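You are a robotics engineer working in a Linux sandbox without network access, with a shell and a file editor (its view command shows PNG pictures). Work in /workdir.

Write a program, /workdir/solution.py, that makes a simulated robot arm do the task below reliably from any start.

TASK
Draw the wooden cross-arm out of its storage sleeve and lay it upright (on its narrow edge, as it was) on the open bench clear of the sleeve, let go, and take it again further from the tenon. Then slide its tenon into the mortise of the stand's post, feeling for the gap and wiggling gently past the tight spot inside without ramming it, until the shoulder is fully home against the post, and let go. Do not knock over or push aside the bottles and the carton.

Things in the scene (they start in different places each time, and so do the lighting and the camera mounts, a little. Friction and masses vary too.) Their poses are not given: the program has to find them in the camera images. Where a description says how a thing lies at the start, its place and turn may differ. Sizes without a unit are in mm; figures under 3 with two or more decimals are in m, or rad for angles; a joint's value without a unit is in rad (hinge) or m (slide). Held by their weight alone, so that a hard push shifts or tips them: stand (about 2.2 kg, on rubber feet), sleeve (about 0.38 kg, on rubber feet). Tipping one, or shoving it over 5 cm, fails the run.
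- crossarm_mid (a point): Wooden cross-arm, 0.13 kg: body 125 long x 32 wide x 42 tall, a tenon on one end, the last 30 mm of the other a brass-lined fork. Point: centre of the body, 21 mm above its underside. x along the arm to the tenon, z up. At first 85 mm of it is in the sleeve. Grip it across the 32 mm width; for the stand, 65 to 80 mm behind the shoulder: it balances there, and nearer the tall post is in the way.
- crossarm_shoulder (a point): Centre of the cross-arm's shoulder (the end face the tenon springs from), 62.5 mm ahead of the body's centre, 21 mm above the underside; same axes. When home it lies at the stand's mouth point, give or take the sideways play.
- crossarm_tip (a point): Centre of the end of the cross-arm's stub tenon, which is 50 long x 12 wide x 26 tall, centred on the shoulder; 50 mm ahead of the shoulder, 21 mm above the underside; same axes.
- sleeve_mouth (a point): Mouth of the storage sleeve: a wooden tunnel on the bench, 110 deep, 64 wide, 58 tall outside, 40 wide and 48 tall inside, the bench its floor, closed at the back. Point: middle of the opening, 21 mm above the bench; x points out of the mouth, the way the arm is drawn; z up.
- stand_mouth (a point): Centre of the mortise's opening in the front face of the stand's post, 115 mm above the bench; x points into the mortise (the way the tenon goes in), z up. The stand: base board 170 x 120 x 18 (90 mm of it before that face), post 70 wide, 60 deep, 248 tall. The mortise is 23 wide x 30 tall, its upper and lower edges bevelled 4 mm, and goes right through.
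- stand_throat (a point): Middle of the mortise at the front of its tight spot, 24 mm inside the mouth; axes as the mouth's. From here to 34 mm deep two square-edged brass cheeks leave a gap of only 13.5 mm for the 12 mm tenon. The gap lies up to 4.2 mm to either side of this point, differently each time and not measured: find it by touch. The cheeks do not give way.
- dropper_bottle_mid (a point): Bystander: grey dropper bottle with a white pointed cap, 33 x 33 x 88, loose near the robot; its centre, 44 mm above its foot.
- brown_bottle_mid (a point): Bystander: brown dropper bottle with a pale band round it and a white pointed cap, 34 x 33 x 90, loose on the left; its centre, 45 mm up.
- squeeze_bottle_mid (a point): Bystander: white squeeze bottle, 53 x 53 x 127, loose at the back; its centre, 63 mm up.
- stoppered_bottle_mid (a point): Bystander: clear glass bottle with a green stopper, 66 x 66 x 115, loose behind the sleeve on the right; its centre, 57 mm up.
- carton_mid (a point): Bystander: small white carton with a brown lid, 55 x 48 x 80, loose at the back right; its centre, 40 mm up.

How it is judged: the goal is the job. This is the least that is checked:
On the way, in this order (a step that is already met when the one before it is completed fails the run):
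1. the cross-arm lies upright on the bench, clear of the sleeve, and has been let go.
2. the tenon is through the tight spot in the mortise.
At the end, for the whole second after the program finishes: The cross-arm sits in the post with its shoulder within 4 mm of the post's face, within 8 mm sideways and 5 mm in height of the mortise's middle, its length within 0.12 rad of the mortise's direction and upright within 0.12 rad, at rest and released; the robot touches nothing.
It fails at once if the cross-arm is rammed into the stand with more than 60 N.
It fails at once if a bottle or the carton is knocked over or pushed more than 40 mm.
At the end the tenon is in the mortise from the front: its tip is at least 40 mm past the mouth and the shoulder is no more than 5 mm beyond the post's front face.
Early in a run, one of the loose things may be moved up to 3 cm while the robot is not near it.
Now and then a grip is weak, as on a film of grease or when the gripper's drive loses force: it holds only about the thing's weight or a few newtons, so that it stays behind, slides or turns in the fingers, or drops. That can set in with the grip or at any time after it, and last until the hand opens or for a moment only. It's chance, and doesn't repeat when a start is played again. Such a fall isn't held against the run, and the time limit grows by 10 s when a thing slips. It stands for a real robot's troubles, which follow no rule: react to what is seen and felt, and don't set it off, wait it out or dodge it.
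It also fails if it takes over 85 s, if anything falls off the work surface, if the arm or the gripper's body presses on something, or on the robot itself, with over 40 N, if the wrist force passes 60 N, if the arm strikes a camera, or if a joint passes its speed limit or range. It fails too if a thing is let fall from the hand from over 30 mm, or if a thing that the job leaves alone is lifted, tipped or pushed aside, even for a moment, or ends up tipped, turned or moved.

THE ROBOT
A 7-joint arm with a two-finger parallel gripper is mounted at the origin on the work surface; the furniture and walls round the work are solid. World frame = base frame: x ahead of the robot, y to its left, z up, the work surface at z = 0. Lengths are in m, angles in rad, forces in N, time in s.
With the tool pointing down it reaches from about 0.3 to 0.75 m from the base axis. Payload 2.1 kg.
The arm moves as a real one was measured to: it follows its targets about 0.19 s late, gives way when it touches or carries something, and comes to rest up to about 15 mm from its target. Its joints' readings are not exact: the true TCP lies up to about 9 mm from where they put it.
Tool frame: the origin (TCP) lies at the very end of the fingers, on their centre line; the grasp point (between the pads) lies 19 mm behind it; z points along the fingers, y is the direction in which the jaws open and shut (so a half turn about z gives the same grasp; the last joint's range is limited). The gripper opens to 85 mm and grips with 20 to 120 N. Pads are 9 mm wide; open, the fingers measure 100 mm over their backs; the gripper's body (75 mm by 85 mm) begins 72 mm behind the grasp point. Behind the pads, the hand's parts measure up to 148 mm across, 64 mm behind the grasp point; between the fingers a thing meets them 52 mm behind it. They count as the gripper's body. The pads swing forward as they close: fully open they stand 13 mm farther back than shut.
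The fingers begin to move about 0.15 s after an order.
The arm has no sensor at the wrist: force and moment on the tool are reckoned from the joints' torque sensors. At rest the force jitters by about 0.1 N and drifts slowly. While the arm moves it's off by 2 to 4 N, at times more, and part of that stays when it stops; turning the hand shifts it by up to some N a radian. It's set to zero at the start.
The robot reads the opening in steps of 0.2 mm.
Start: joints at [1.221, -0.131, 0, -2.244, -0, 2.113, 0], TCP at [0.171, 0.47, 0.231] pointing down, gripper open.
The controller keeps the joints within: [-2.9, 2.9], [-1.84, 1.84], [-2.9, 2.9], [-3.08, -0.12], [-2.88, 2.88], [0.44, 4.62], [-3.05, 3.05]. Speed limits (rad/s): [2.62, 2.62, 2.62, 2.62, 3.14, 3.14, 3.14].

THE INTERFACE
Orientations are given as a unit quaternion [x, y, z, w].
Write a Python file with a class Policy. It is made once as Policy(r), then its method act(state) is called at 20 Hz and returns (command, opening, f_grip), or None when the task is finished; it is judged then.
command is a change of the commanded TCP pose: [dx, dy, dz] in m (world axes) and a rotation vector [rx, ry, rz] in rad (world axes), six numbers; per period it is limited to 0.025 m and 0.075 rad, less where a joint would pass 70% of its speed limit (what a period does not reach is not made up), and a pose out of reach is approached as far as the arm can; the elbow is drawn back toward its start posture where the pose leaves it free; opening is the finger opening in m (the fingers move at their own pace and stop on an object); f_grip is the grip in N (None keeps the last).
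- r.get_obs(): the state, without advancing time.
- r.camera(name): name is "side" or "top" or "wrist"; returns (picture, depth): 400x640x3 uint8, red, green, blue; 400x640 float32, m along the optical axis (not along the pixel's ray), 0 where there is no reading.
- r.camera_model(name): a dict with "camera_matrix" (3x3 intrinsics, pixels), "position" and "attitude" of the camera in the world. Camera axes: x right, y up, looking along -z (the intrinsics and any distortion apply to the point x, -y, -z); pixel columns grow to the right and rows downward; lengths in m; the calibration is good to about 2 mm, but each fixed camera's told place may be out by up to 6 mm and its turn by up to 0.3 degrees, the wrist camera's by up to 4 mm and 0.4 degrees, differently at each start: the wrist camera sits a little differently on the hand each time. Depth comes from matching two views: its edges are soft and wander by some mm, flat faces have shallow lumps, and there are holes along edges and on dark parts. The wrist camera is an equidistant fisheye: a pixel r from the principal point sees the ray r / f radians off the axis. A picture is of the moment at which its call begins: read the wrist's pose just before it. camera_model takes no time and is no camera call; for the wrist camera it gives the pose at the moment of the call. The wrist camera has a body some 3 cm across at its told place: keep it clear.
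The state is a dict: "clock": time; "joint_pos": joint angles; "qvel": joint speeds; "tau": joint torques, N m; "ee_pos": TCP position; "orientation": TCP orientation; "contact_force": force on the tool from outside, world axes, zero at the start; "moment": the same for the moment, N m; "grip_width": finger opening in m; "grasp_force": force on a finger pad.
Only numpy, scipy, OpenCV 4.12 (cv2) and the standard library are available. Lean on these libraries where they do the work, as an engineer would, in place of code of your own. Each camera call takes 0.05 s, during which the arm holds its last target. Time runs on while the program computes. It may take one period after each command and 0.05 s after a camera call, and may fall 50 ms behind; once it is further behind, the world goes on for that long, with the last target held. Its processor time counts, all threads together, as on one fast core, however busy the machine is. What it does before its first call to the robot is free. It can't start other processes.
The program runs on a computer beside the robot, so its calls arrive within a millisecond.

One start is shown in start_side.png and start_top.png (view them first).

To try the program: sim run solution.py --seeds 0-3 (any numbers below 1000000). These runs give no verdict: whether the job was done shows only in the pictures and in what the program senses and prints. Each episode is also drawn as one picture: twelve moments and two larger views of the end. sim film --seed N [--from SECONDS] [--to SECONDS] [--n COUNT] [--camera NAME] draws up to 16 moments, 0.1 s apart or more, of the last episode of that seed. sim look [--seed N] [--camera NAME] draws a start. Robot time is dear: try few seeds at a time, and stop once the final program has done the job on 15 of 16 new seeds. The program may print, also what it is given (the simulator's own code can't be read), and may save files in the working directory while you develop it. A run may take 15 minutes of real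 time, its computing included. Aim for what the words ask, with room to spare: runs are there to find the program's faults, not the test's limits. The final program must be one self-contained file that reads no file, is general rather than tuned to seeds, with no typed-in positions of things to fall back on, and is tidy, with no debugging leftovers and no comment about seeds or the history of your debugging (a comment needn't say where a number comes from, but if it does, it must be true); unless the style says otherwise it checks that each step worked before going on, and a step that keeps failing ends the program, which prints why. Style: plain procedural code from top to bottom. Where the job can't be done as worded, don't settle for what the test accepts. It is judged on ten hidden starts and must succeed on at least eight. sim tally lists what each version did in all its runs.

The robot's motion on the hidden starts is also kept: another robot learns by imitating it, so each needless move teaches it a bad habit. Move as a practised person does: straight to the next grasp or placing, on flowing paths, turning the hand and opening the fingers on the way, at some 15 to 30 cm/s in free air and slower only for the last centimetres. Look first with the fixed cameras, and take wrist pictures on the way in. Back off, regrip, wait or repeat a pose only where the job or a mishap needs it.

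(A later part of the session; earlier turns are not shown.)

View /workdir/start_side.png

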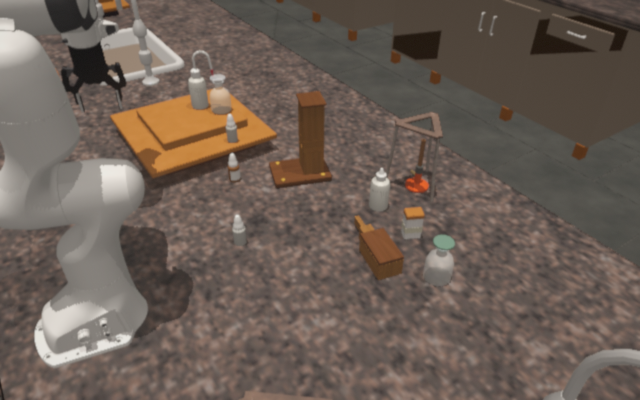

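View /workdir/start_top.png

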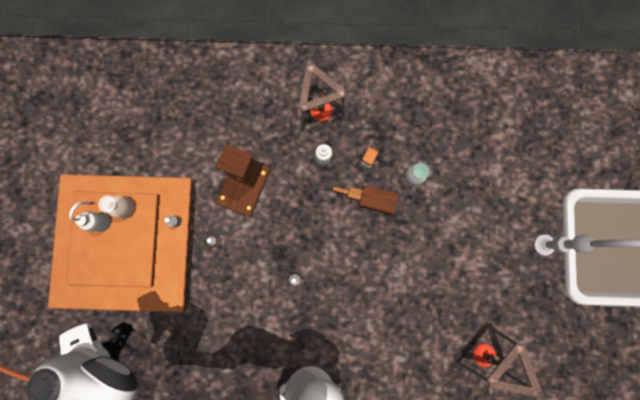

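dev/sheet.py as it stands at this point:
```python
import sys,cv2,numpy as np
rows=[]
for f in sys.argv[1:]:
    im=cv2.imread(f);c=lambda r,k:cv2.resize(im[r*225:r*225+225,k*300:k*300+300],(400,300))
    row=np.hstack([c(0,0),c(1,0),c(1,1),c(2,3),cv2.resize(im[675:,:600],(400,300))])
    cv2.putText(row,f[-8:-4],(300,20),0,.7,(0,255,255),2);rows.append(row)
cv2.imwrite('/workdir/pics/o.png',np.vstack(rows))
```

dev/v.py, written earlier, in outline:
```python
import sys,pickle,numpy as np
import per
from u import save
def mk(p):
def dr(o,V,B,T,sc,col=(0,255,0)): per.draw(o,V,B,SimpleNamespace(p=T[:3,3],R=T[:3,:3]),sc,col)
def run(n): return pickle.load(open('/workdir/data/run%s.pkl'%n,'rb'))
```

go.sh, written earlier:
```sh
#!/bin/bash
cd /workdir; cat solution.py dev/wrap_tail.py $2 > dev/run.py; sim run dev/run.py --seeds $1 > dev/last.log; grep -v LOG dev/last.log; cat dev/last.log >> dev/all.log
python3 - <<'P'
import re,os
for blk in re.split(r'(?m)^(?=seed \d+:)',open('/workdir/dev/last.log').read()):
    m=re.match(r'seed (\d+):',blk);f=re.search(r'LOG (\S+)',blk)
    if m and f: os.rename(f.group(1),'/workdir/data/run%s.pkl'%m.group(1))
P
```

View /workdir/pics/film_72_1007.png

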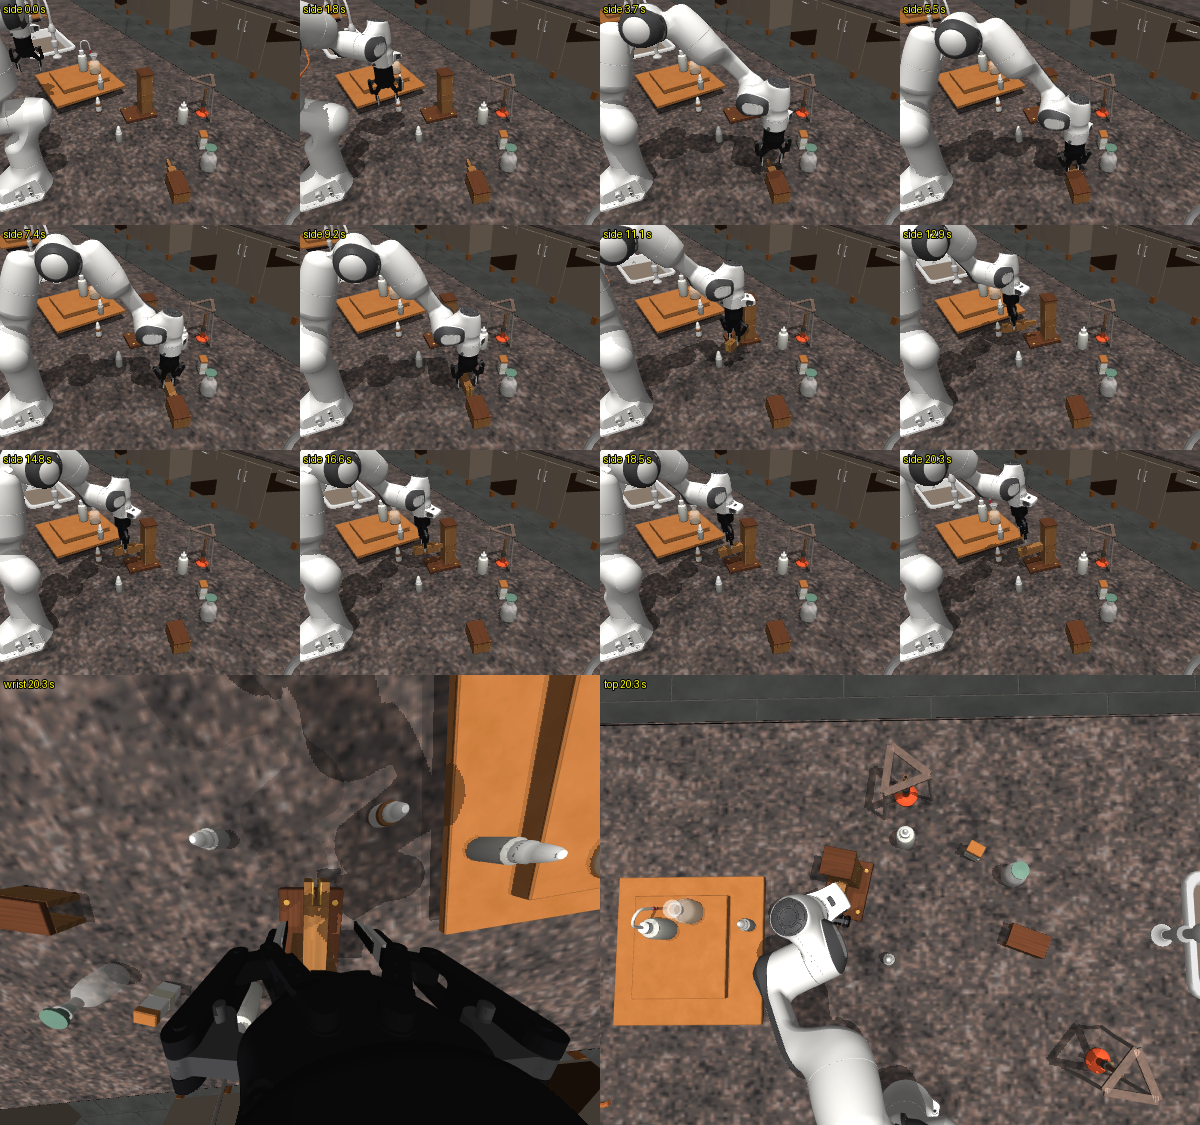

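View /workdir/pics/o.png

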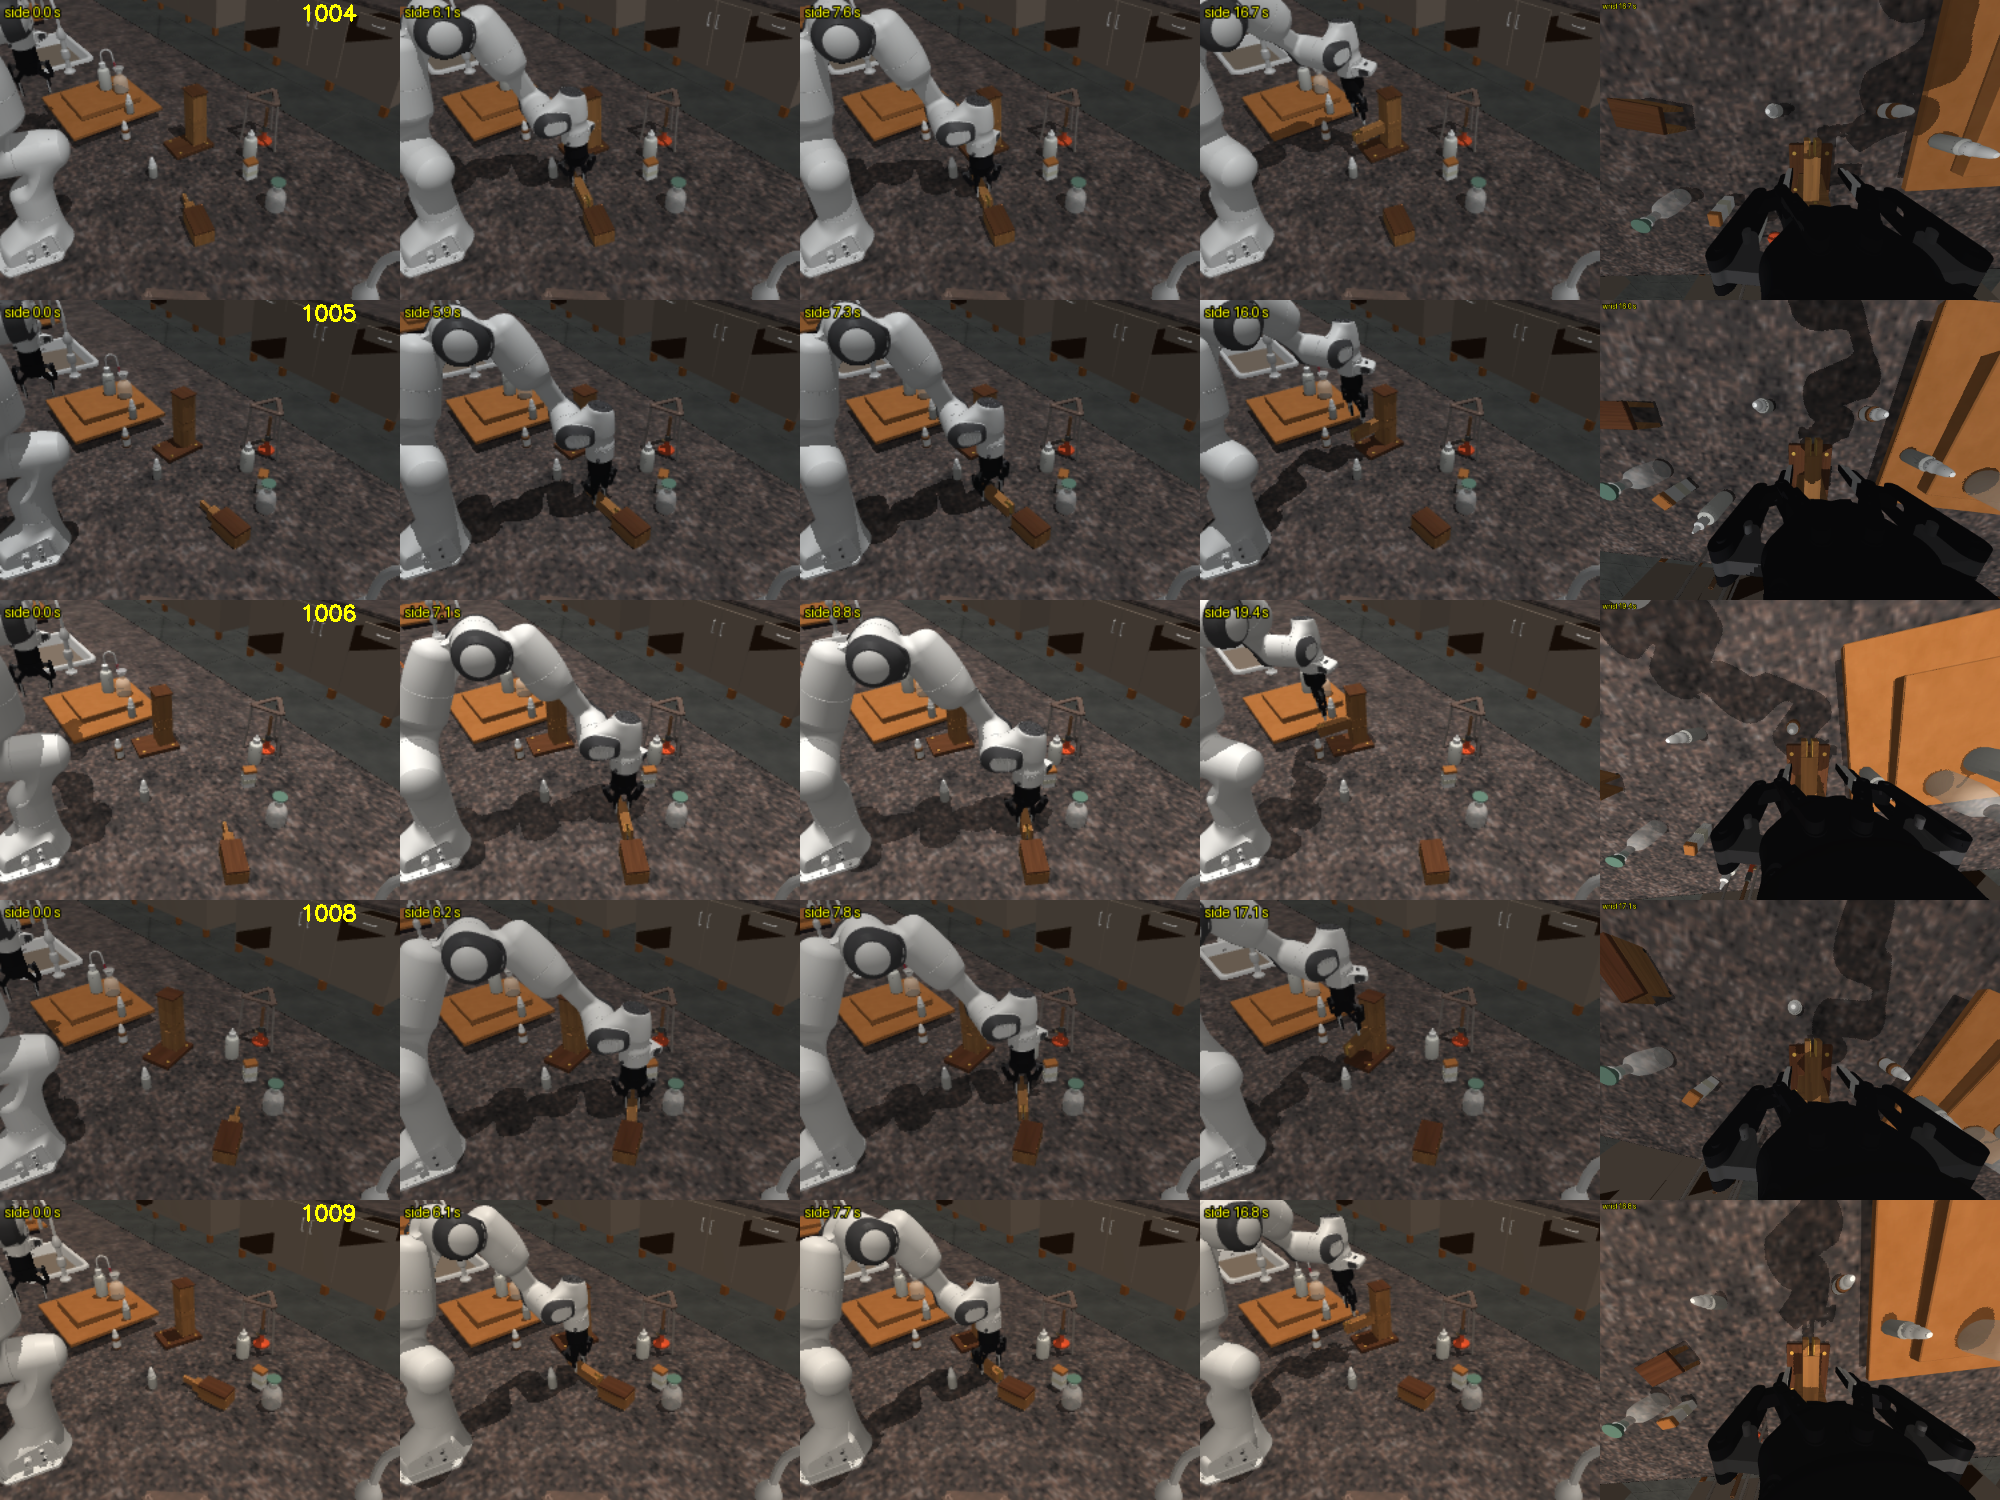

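```bash
cd /workdir && sim film --seed 1007 --from 4.6 --to 7.6 --n 16 --camera wrist; sim run solution.py --seeds 1010-1015
```

```text
picture: /workdir/pics/part_4_1007.png
seed 1010: ran (16.2 s)
  peaks (forces smoothed over 0.04 s; joint_speed as a share of its limit): {'wrist_N': 8.34, 'joint_speed': 0.46}
  printed:
    home: shoulder 2.6 mm from the post, hanging by 0.105 rad
seed 1011: ran (34.03 s, 0.13 s of it while the program computed)
  peaks (forces smoothed over 0.04 s; joint_speed as a share of its limit): {'wrist_N': 9.91, 'joint_speed': 0.43}
  printed:
    21.8 s: the cross-arm has not stayed home
    home: shoulder 2.9 mm from the post, hanging by 0.103 rad
seed 1012: ran (15.9 s)
  peaks (forces smoothed over 0.04 s; joint_speed as a share of its limit): {'wrist_N': 11.03, 'joint_speed': 0.42}
  printed:
    home: shoulder 2.7 mm from the post, hanging by 0.100 rad
seed 1013: ran (16.32 s, 0.07 s of it while the program computed)
  peaks (forces smoothed over 0.04 s; joint_speed as a share of its limit): {'wrist_N': 11.73, 'joint_speed': 0.46}
  printed:
    home: shoulder 2.7 mm from the post, hanging by 0.105 rad
seed 1014: ran (16.45 s)
  peaks (forces smoothed over 0.04 s; joint_speed as a share of its limit): {'wrist_N': 10.56, 'joint_speed': 0.46}
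  printed:
    home: shoulder 2.8 mm from the post, hanging by 0.100 rad
seed 1015: ran (18.1 s)
  peaks (forces smoothed over 0.04 s; joint_speed as a share of its limit): {'wrist_N': 7.74, 'joint_speed': 0.41}
  printed:
    home: shoulder 2.8 mm from the post, hanging by 0.099 rad
seed 1010 drawn, picture: /workdir/pics/film_78_1010.png
seed 1011 drawn, picture: /workdir/pics/film_78_1011.png
seed 1012 drawn, picture: /workdir/pics/film_78_1012.png
seed 1013 drawn, picture: /workdir/pics/film_78_1013.png
seed 1014 drawn, picture: /workdir/pics/film_78_1014.png
seed 1015 drawn, picture: /workdir/pics/film_78_1015.png
6 run
```

View /workdir/pics/part_4_1007.png

View /workdir/pics/film_78_1011.png

```bash
cd /workdir && python3 dev/sheet.py pics/film_78_101{0,2,3,4,5}.png; sim film --seed 1011 --from 12 --to 27 --n 16 --camera wrist
```

View /workdir/pics/o.png

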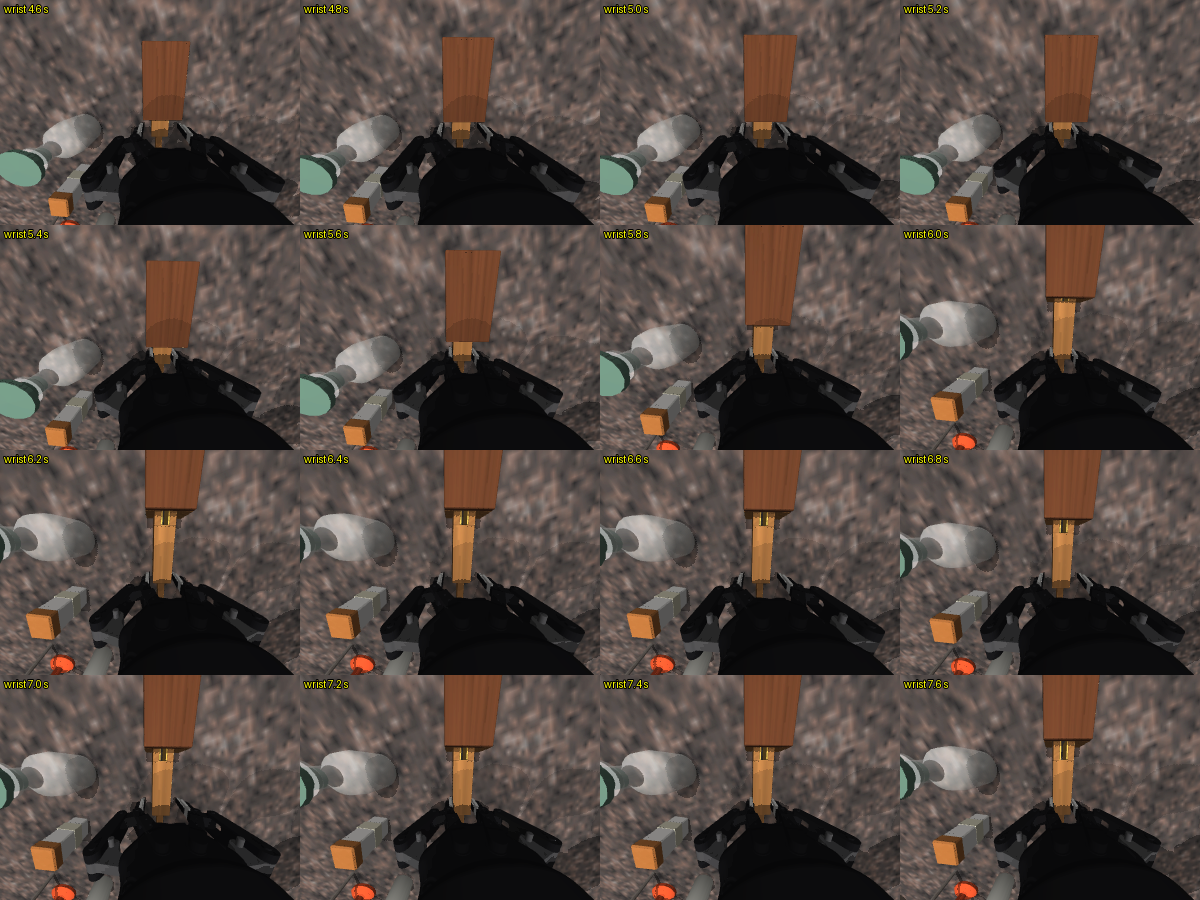

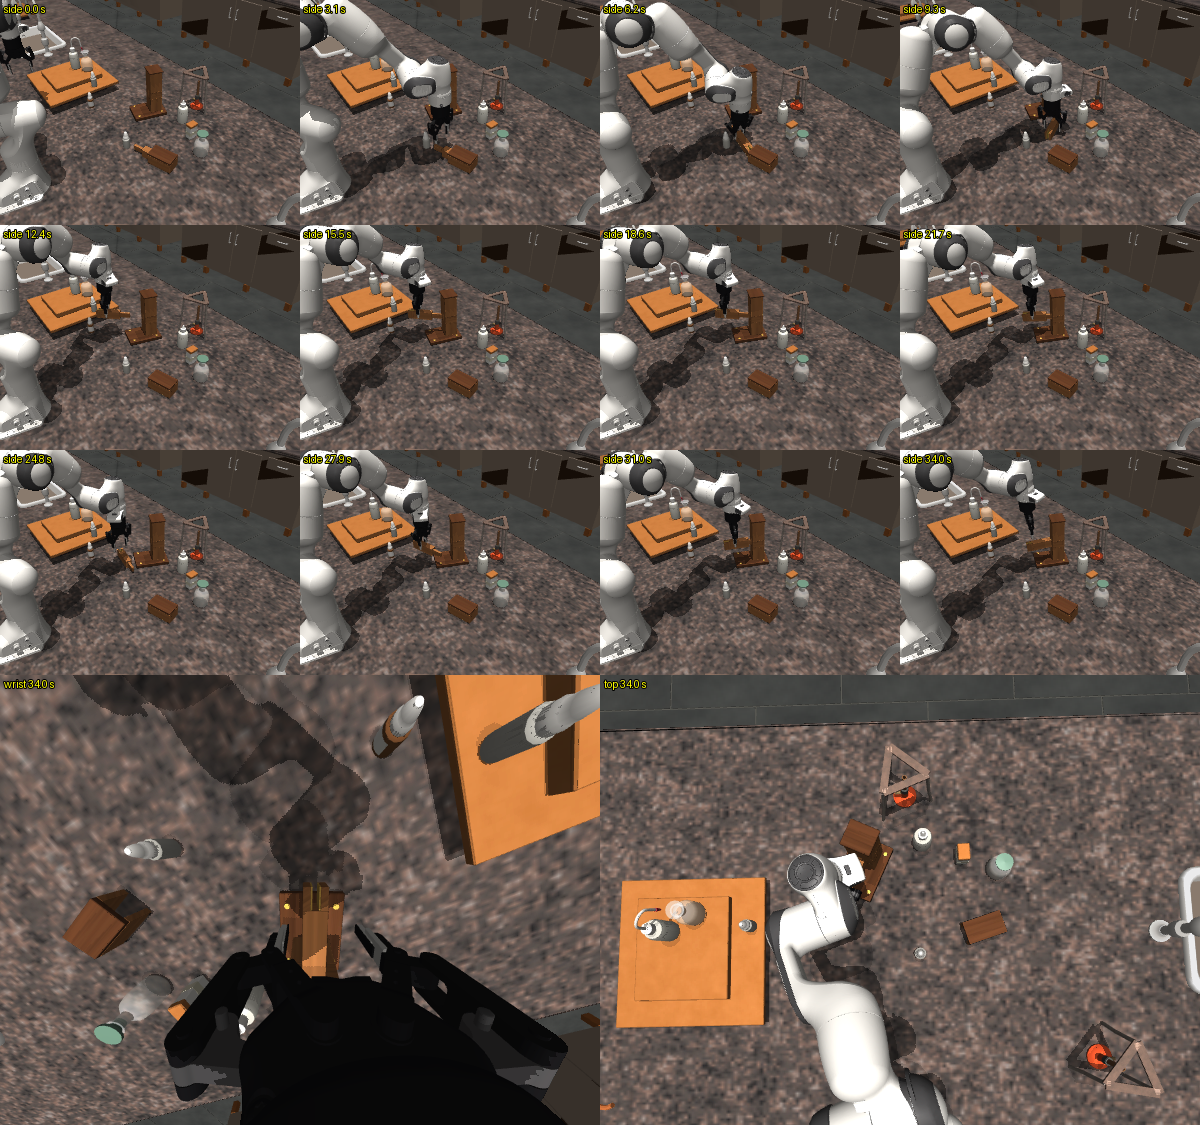

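```text
picture: /workdir/pics/part_5_1011.png
```

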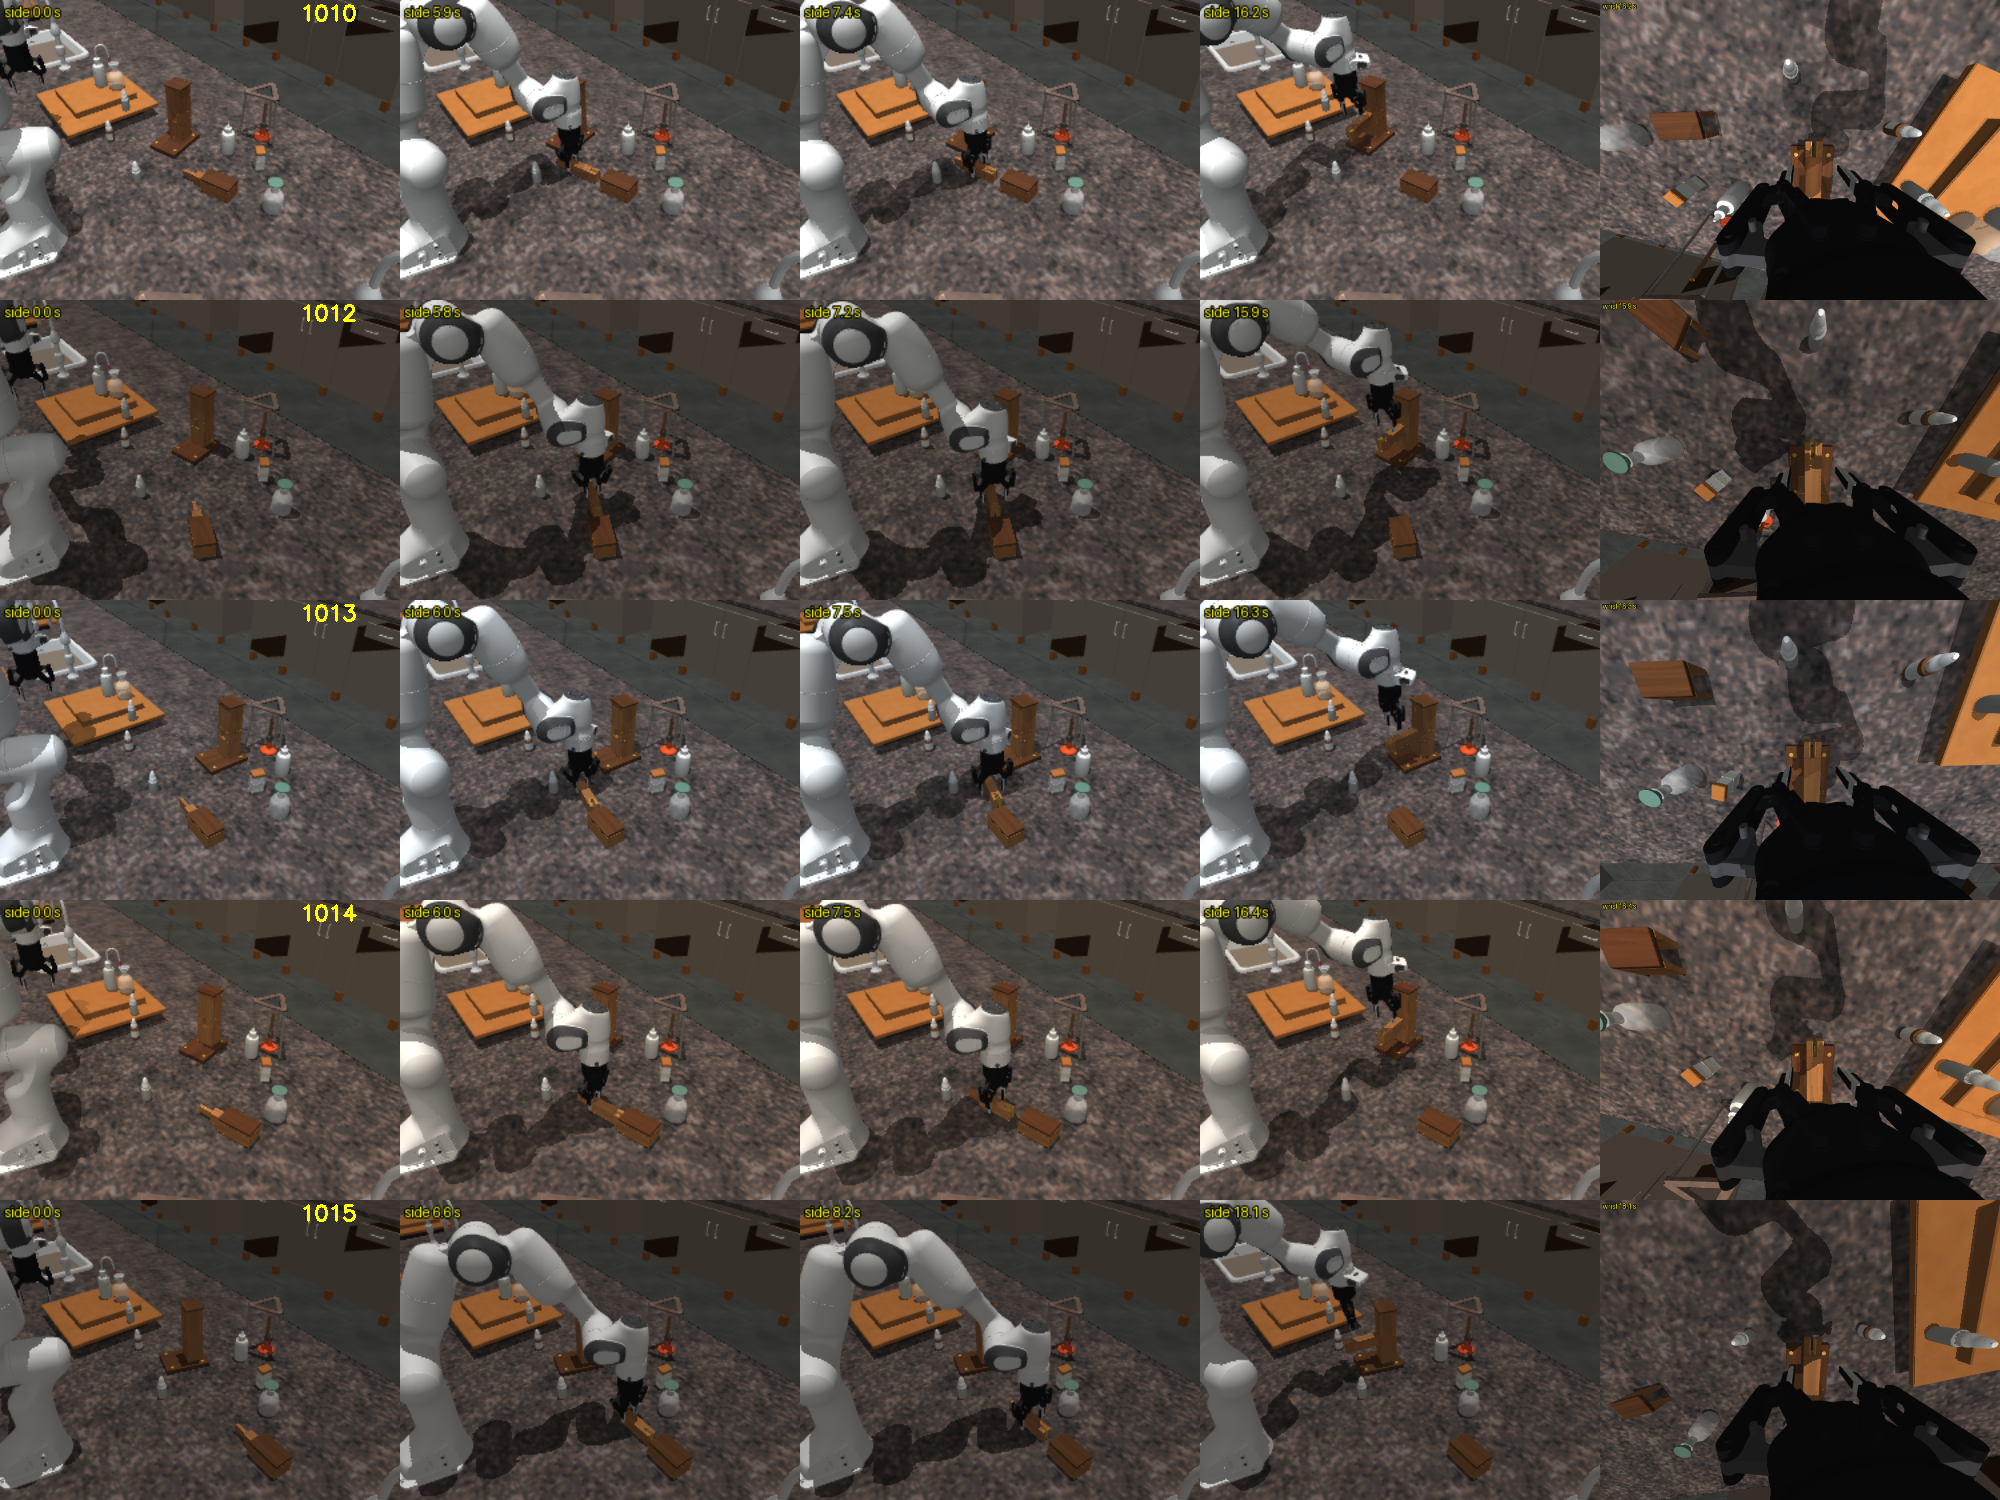

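View /workdir/pics/part_5_1011.png

```bash
cd /workdir && sim film --seed 1011 --from 0 --to 12 --n 16 --camera wrist; sim film --seed 1011 --from 0 --to 22.5 --n 16 --camera top
```

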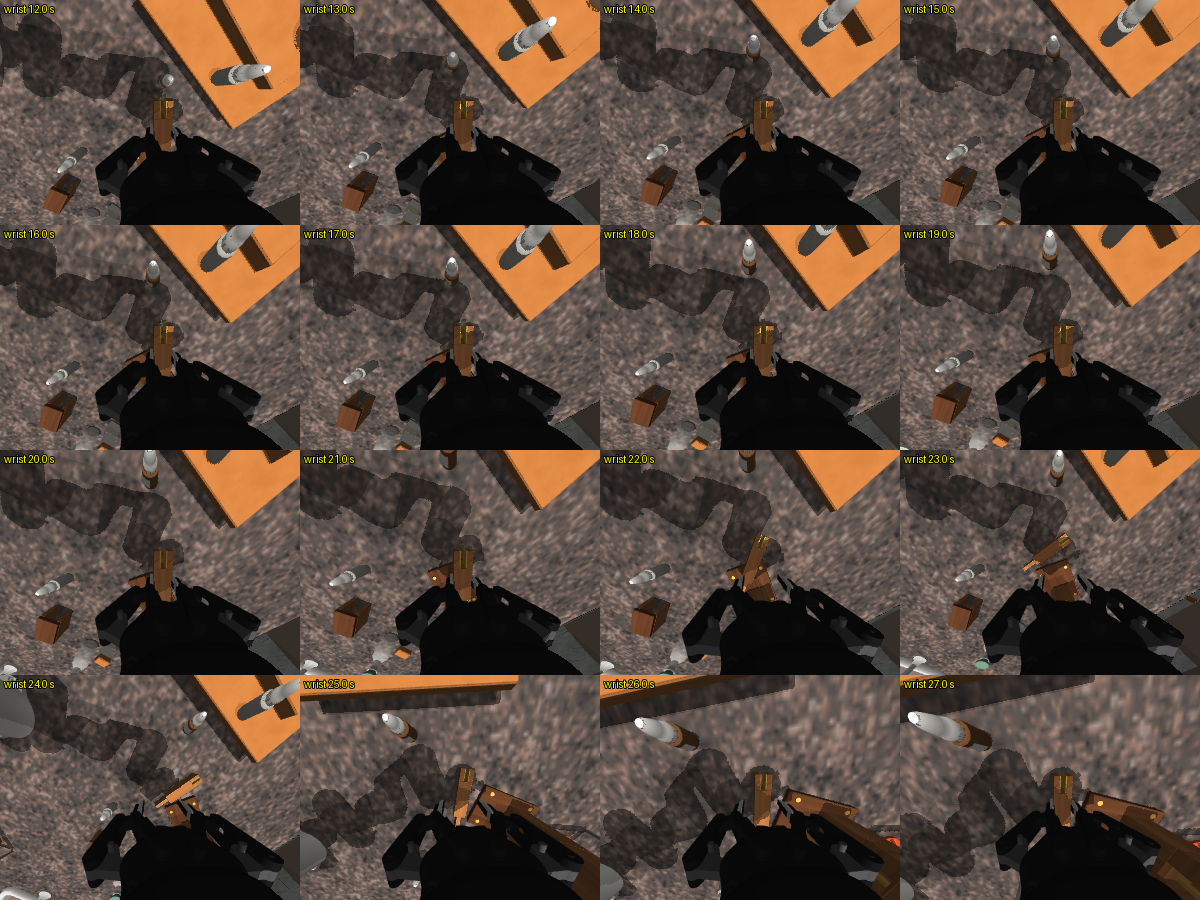

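```text
picture: /workdir/pics/part_6_1011.png
picture: /workdir/pics/part_7_1011.png
```

View /workdir/pics/part_6_1011.png

View /workdir/pics/part_7_1011.png

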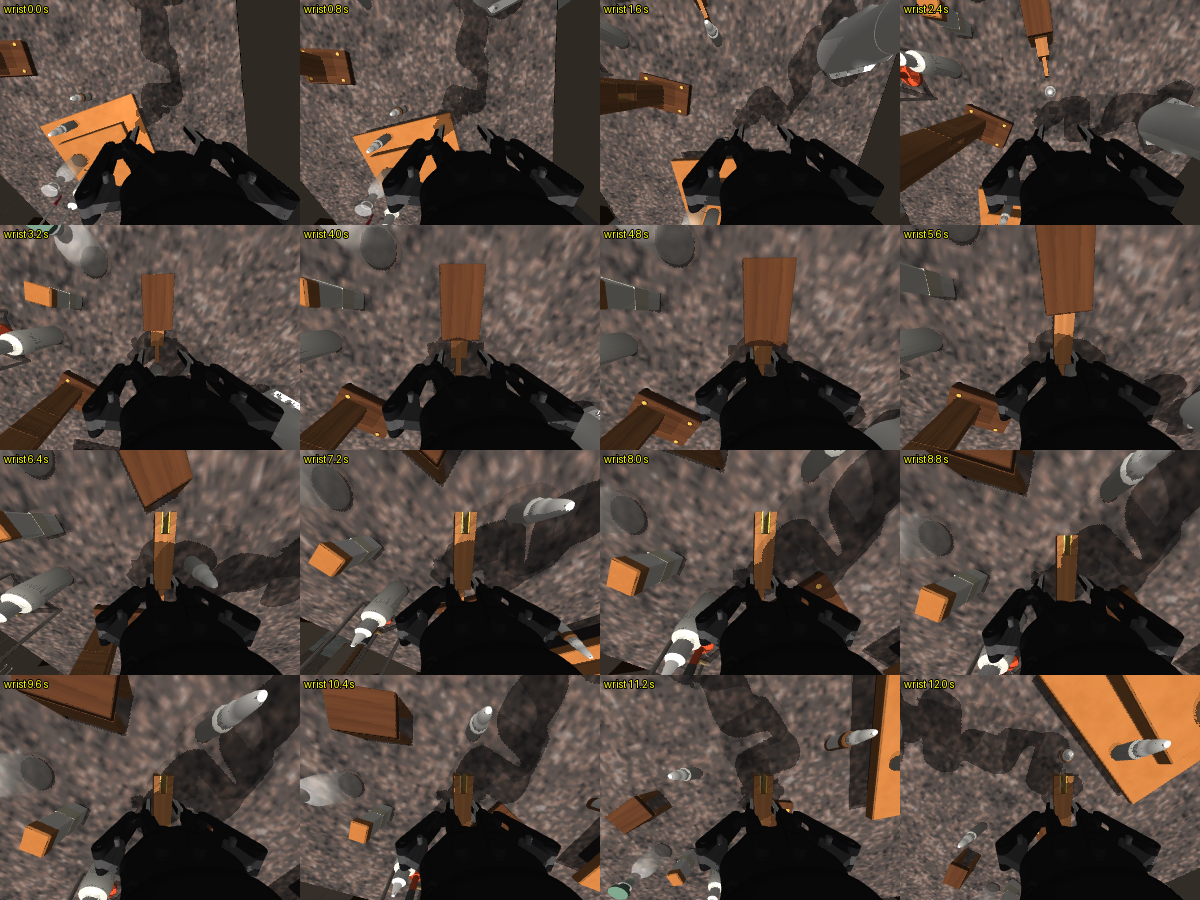

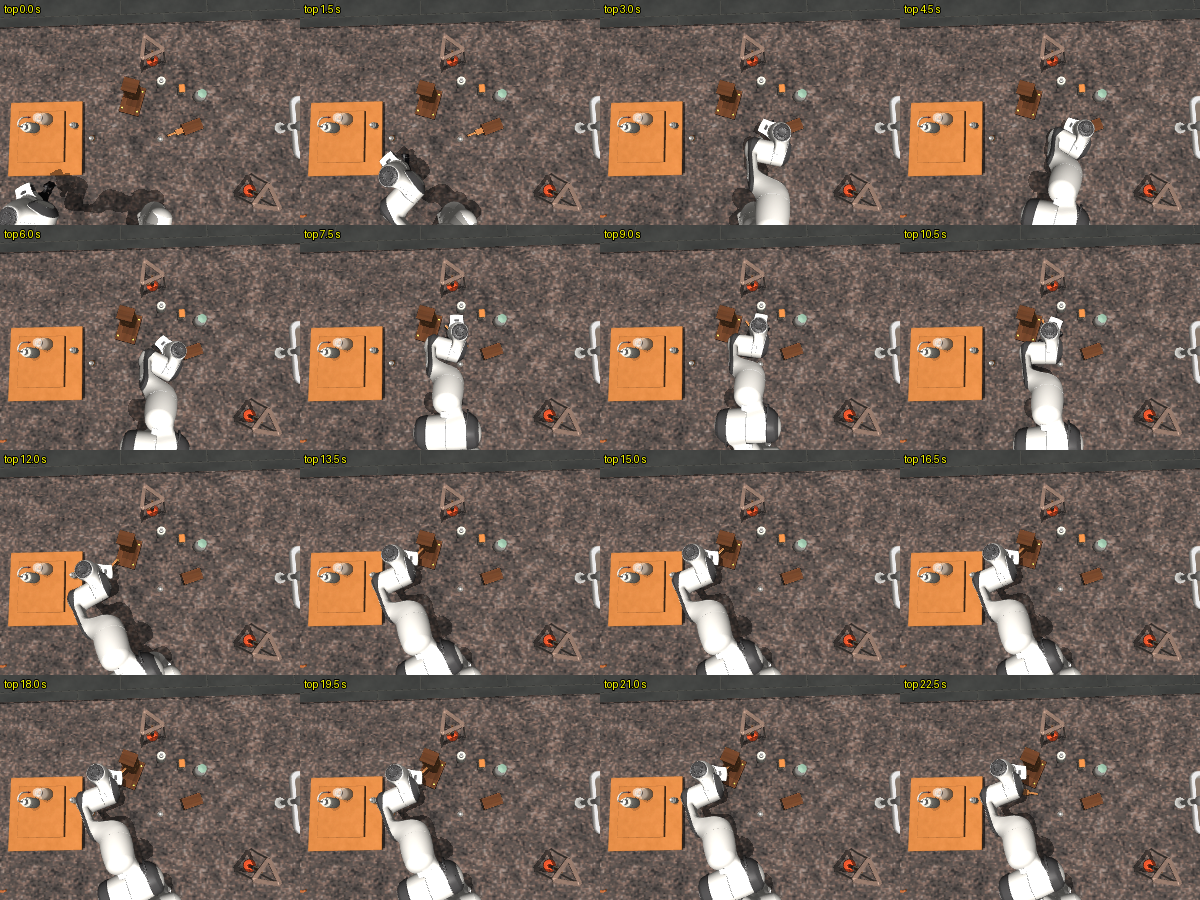

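```bash
cd /workdir/dev && ./go.sh 1011; python3 - <<'P'
from v import *
log,pics=run(1011);p=None
for l in log:
    s=l['sc']
    if s:
        c=(tuple(f(s['stand'])[[0,1,5]].round(1)),tuple(f(s['stand_from_top'])[[0,1,5]].round(1)))
        if c!=p: print('%.2f'%l['st']['clock'],l['ph'],np.array(c).ravel(),s['stand_seen'])
        p=c
print([(q[0],round(q[1]['clock'],1)) for q in pics if q[0]!='wrist'],len(pics))
P
```

```text
seed 1011: ran (18.67 s, 1.42 s of it while the program computed)
  peaks (forces smoothed over 0.04 s; joint_speed as a share of its limit): {'wrist_N': 9.79, 'joint_speed': 0.43}
  printed:
    home: shoulder 3.1 mm from the post, hanging by 0.099 rad
    take@0.1 draw_out@4.9 take@8.3 carry@9.8 insert@12.5 release_home@14.9 @16.0
    weak [] rms [ 3.2  2.7  2.6  8.  11.   9.6] minz 5.6 entry [[-1.7 -1.9  0.1]] tip [47.8 -0.1 -0.2] Fmax [2.  1.7 1.9]
    sleeve moved [  0.5  -4.6 -29.1] descent lateral 4.5
seed 1011 drawn, picture: /workdir/pics/film_79_1011.png
1 run
0.05 take/follow [ 650.6  108.1 -292.4  650.6  108.1 -292.4] -1.0
0.35 take/follow [ 650.6  102.1 -328.6  650.6  108.1 -292.4] -1.0
0.95 take/follow [ 652.   102.7 -317.2  650.6  108.1 -292.4] -1.0
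1.25 take/follow [ 646.5  122.5 -305.8  650.6  108.1 -292.4] -1.0
1.85 take/follow [ 637.4  126.6 -301.1  650.6  108.1 -292.4] -1.0
2.15 take/follow [ 638.   127.3 -303.5  650.6  108.1 -292.4] -1.0
2.45 take/follow [ 637.6  128.2 -305.8  650.6  108.1 -292.4] -1.0
2.75 take/follow [ 637.1  128.6 -309.   650.6  108.1 -292.4] -1.0
3.05 take/follow [ 636.   128.2 -312.3  650.6  108.1 -292.4] -1.0
3.35 take/follow [ 636.1  128.7 -313.7  650.6  108.1 -292.4] -1.0
3.65 take/follow [ 636.7  129.4 -315.1  650.6  108.1 -292.4] -1.0
3.95 take/follow [ 636.5  129.3 -320.2  650.6  108.1 -292.4] -1.0
4.25 take/follow [ 636.6  129.9 -315.2  650.6  108.1 -292.4] -1.0
4.45 take [ 636.6  129.9 -315.2  634.6  129.8 -290.7] -1.0
9.39 take [ 636.6  129.9 -315.2  636.4  128.2 -278.1] -1.0
10.99 carry/follow [ 643.6  130.2 -315.1  636.4  128.2 -278.1] 10.9417
12.19 carry/follow [ 644.   121.1 -315.1  636.4  128.2 -278.1] 12.1417
12.79 insert [ 639.   124.9 -311.6  636.4  128.2 -278.1] 12.7417
13.09 insert [ 639.2  125.1 -306.7  636.4  128.2 -278.1] 13.0417
[('top', 0.0), ('top', 4.4), ('top', 9.3)] 51
```

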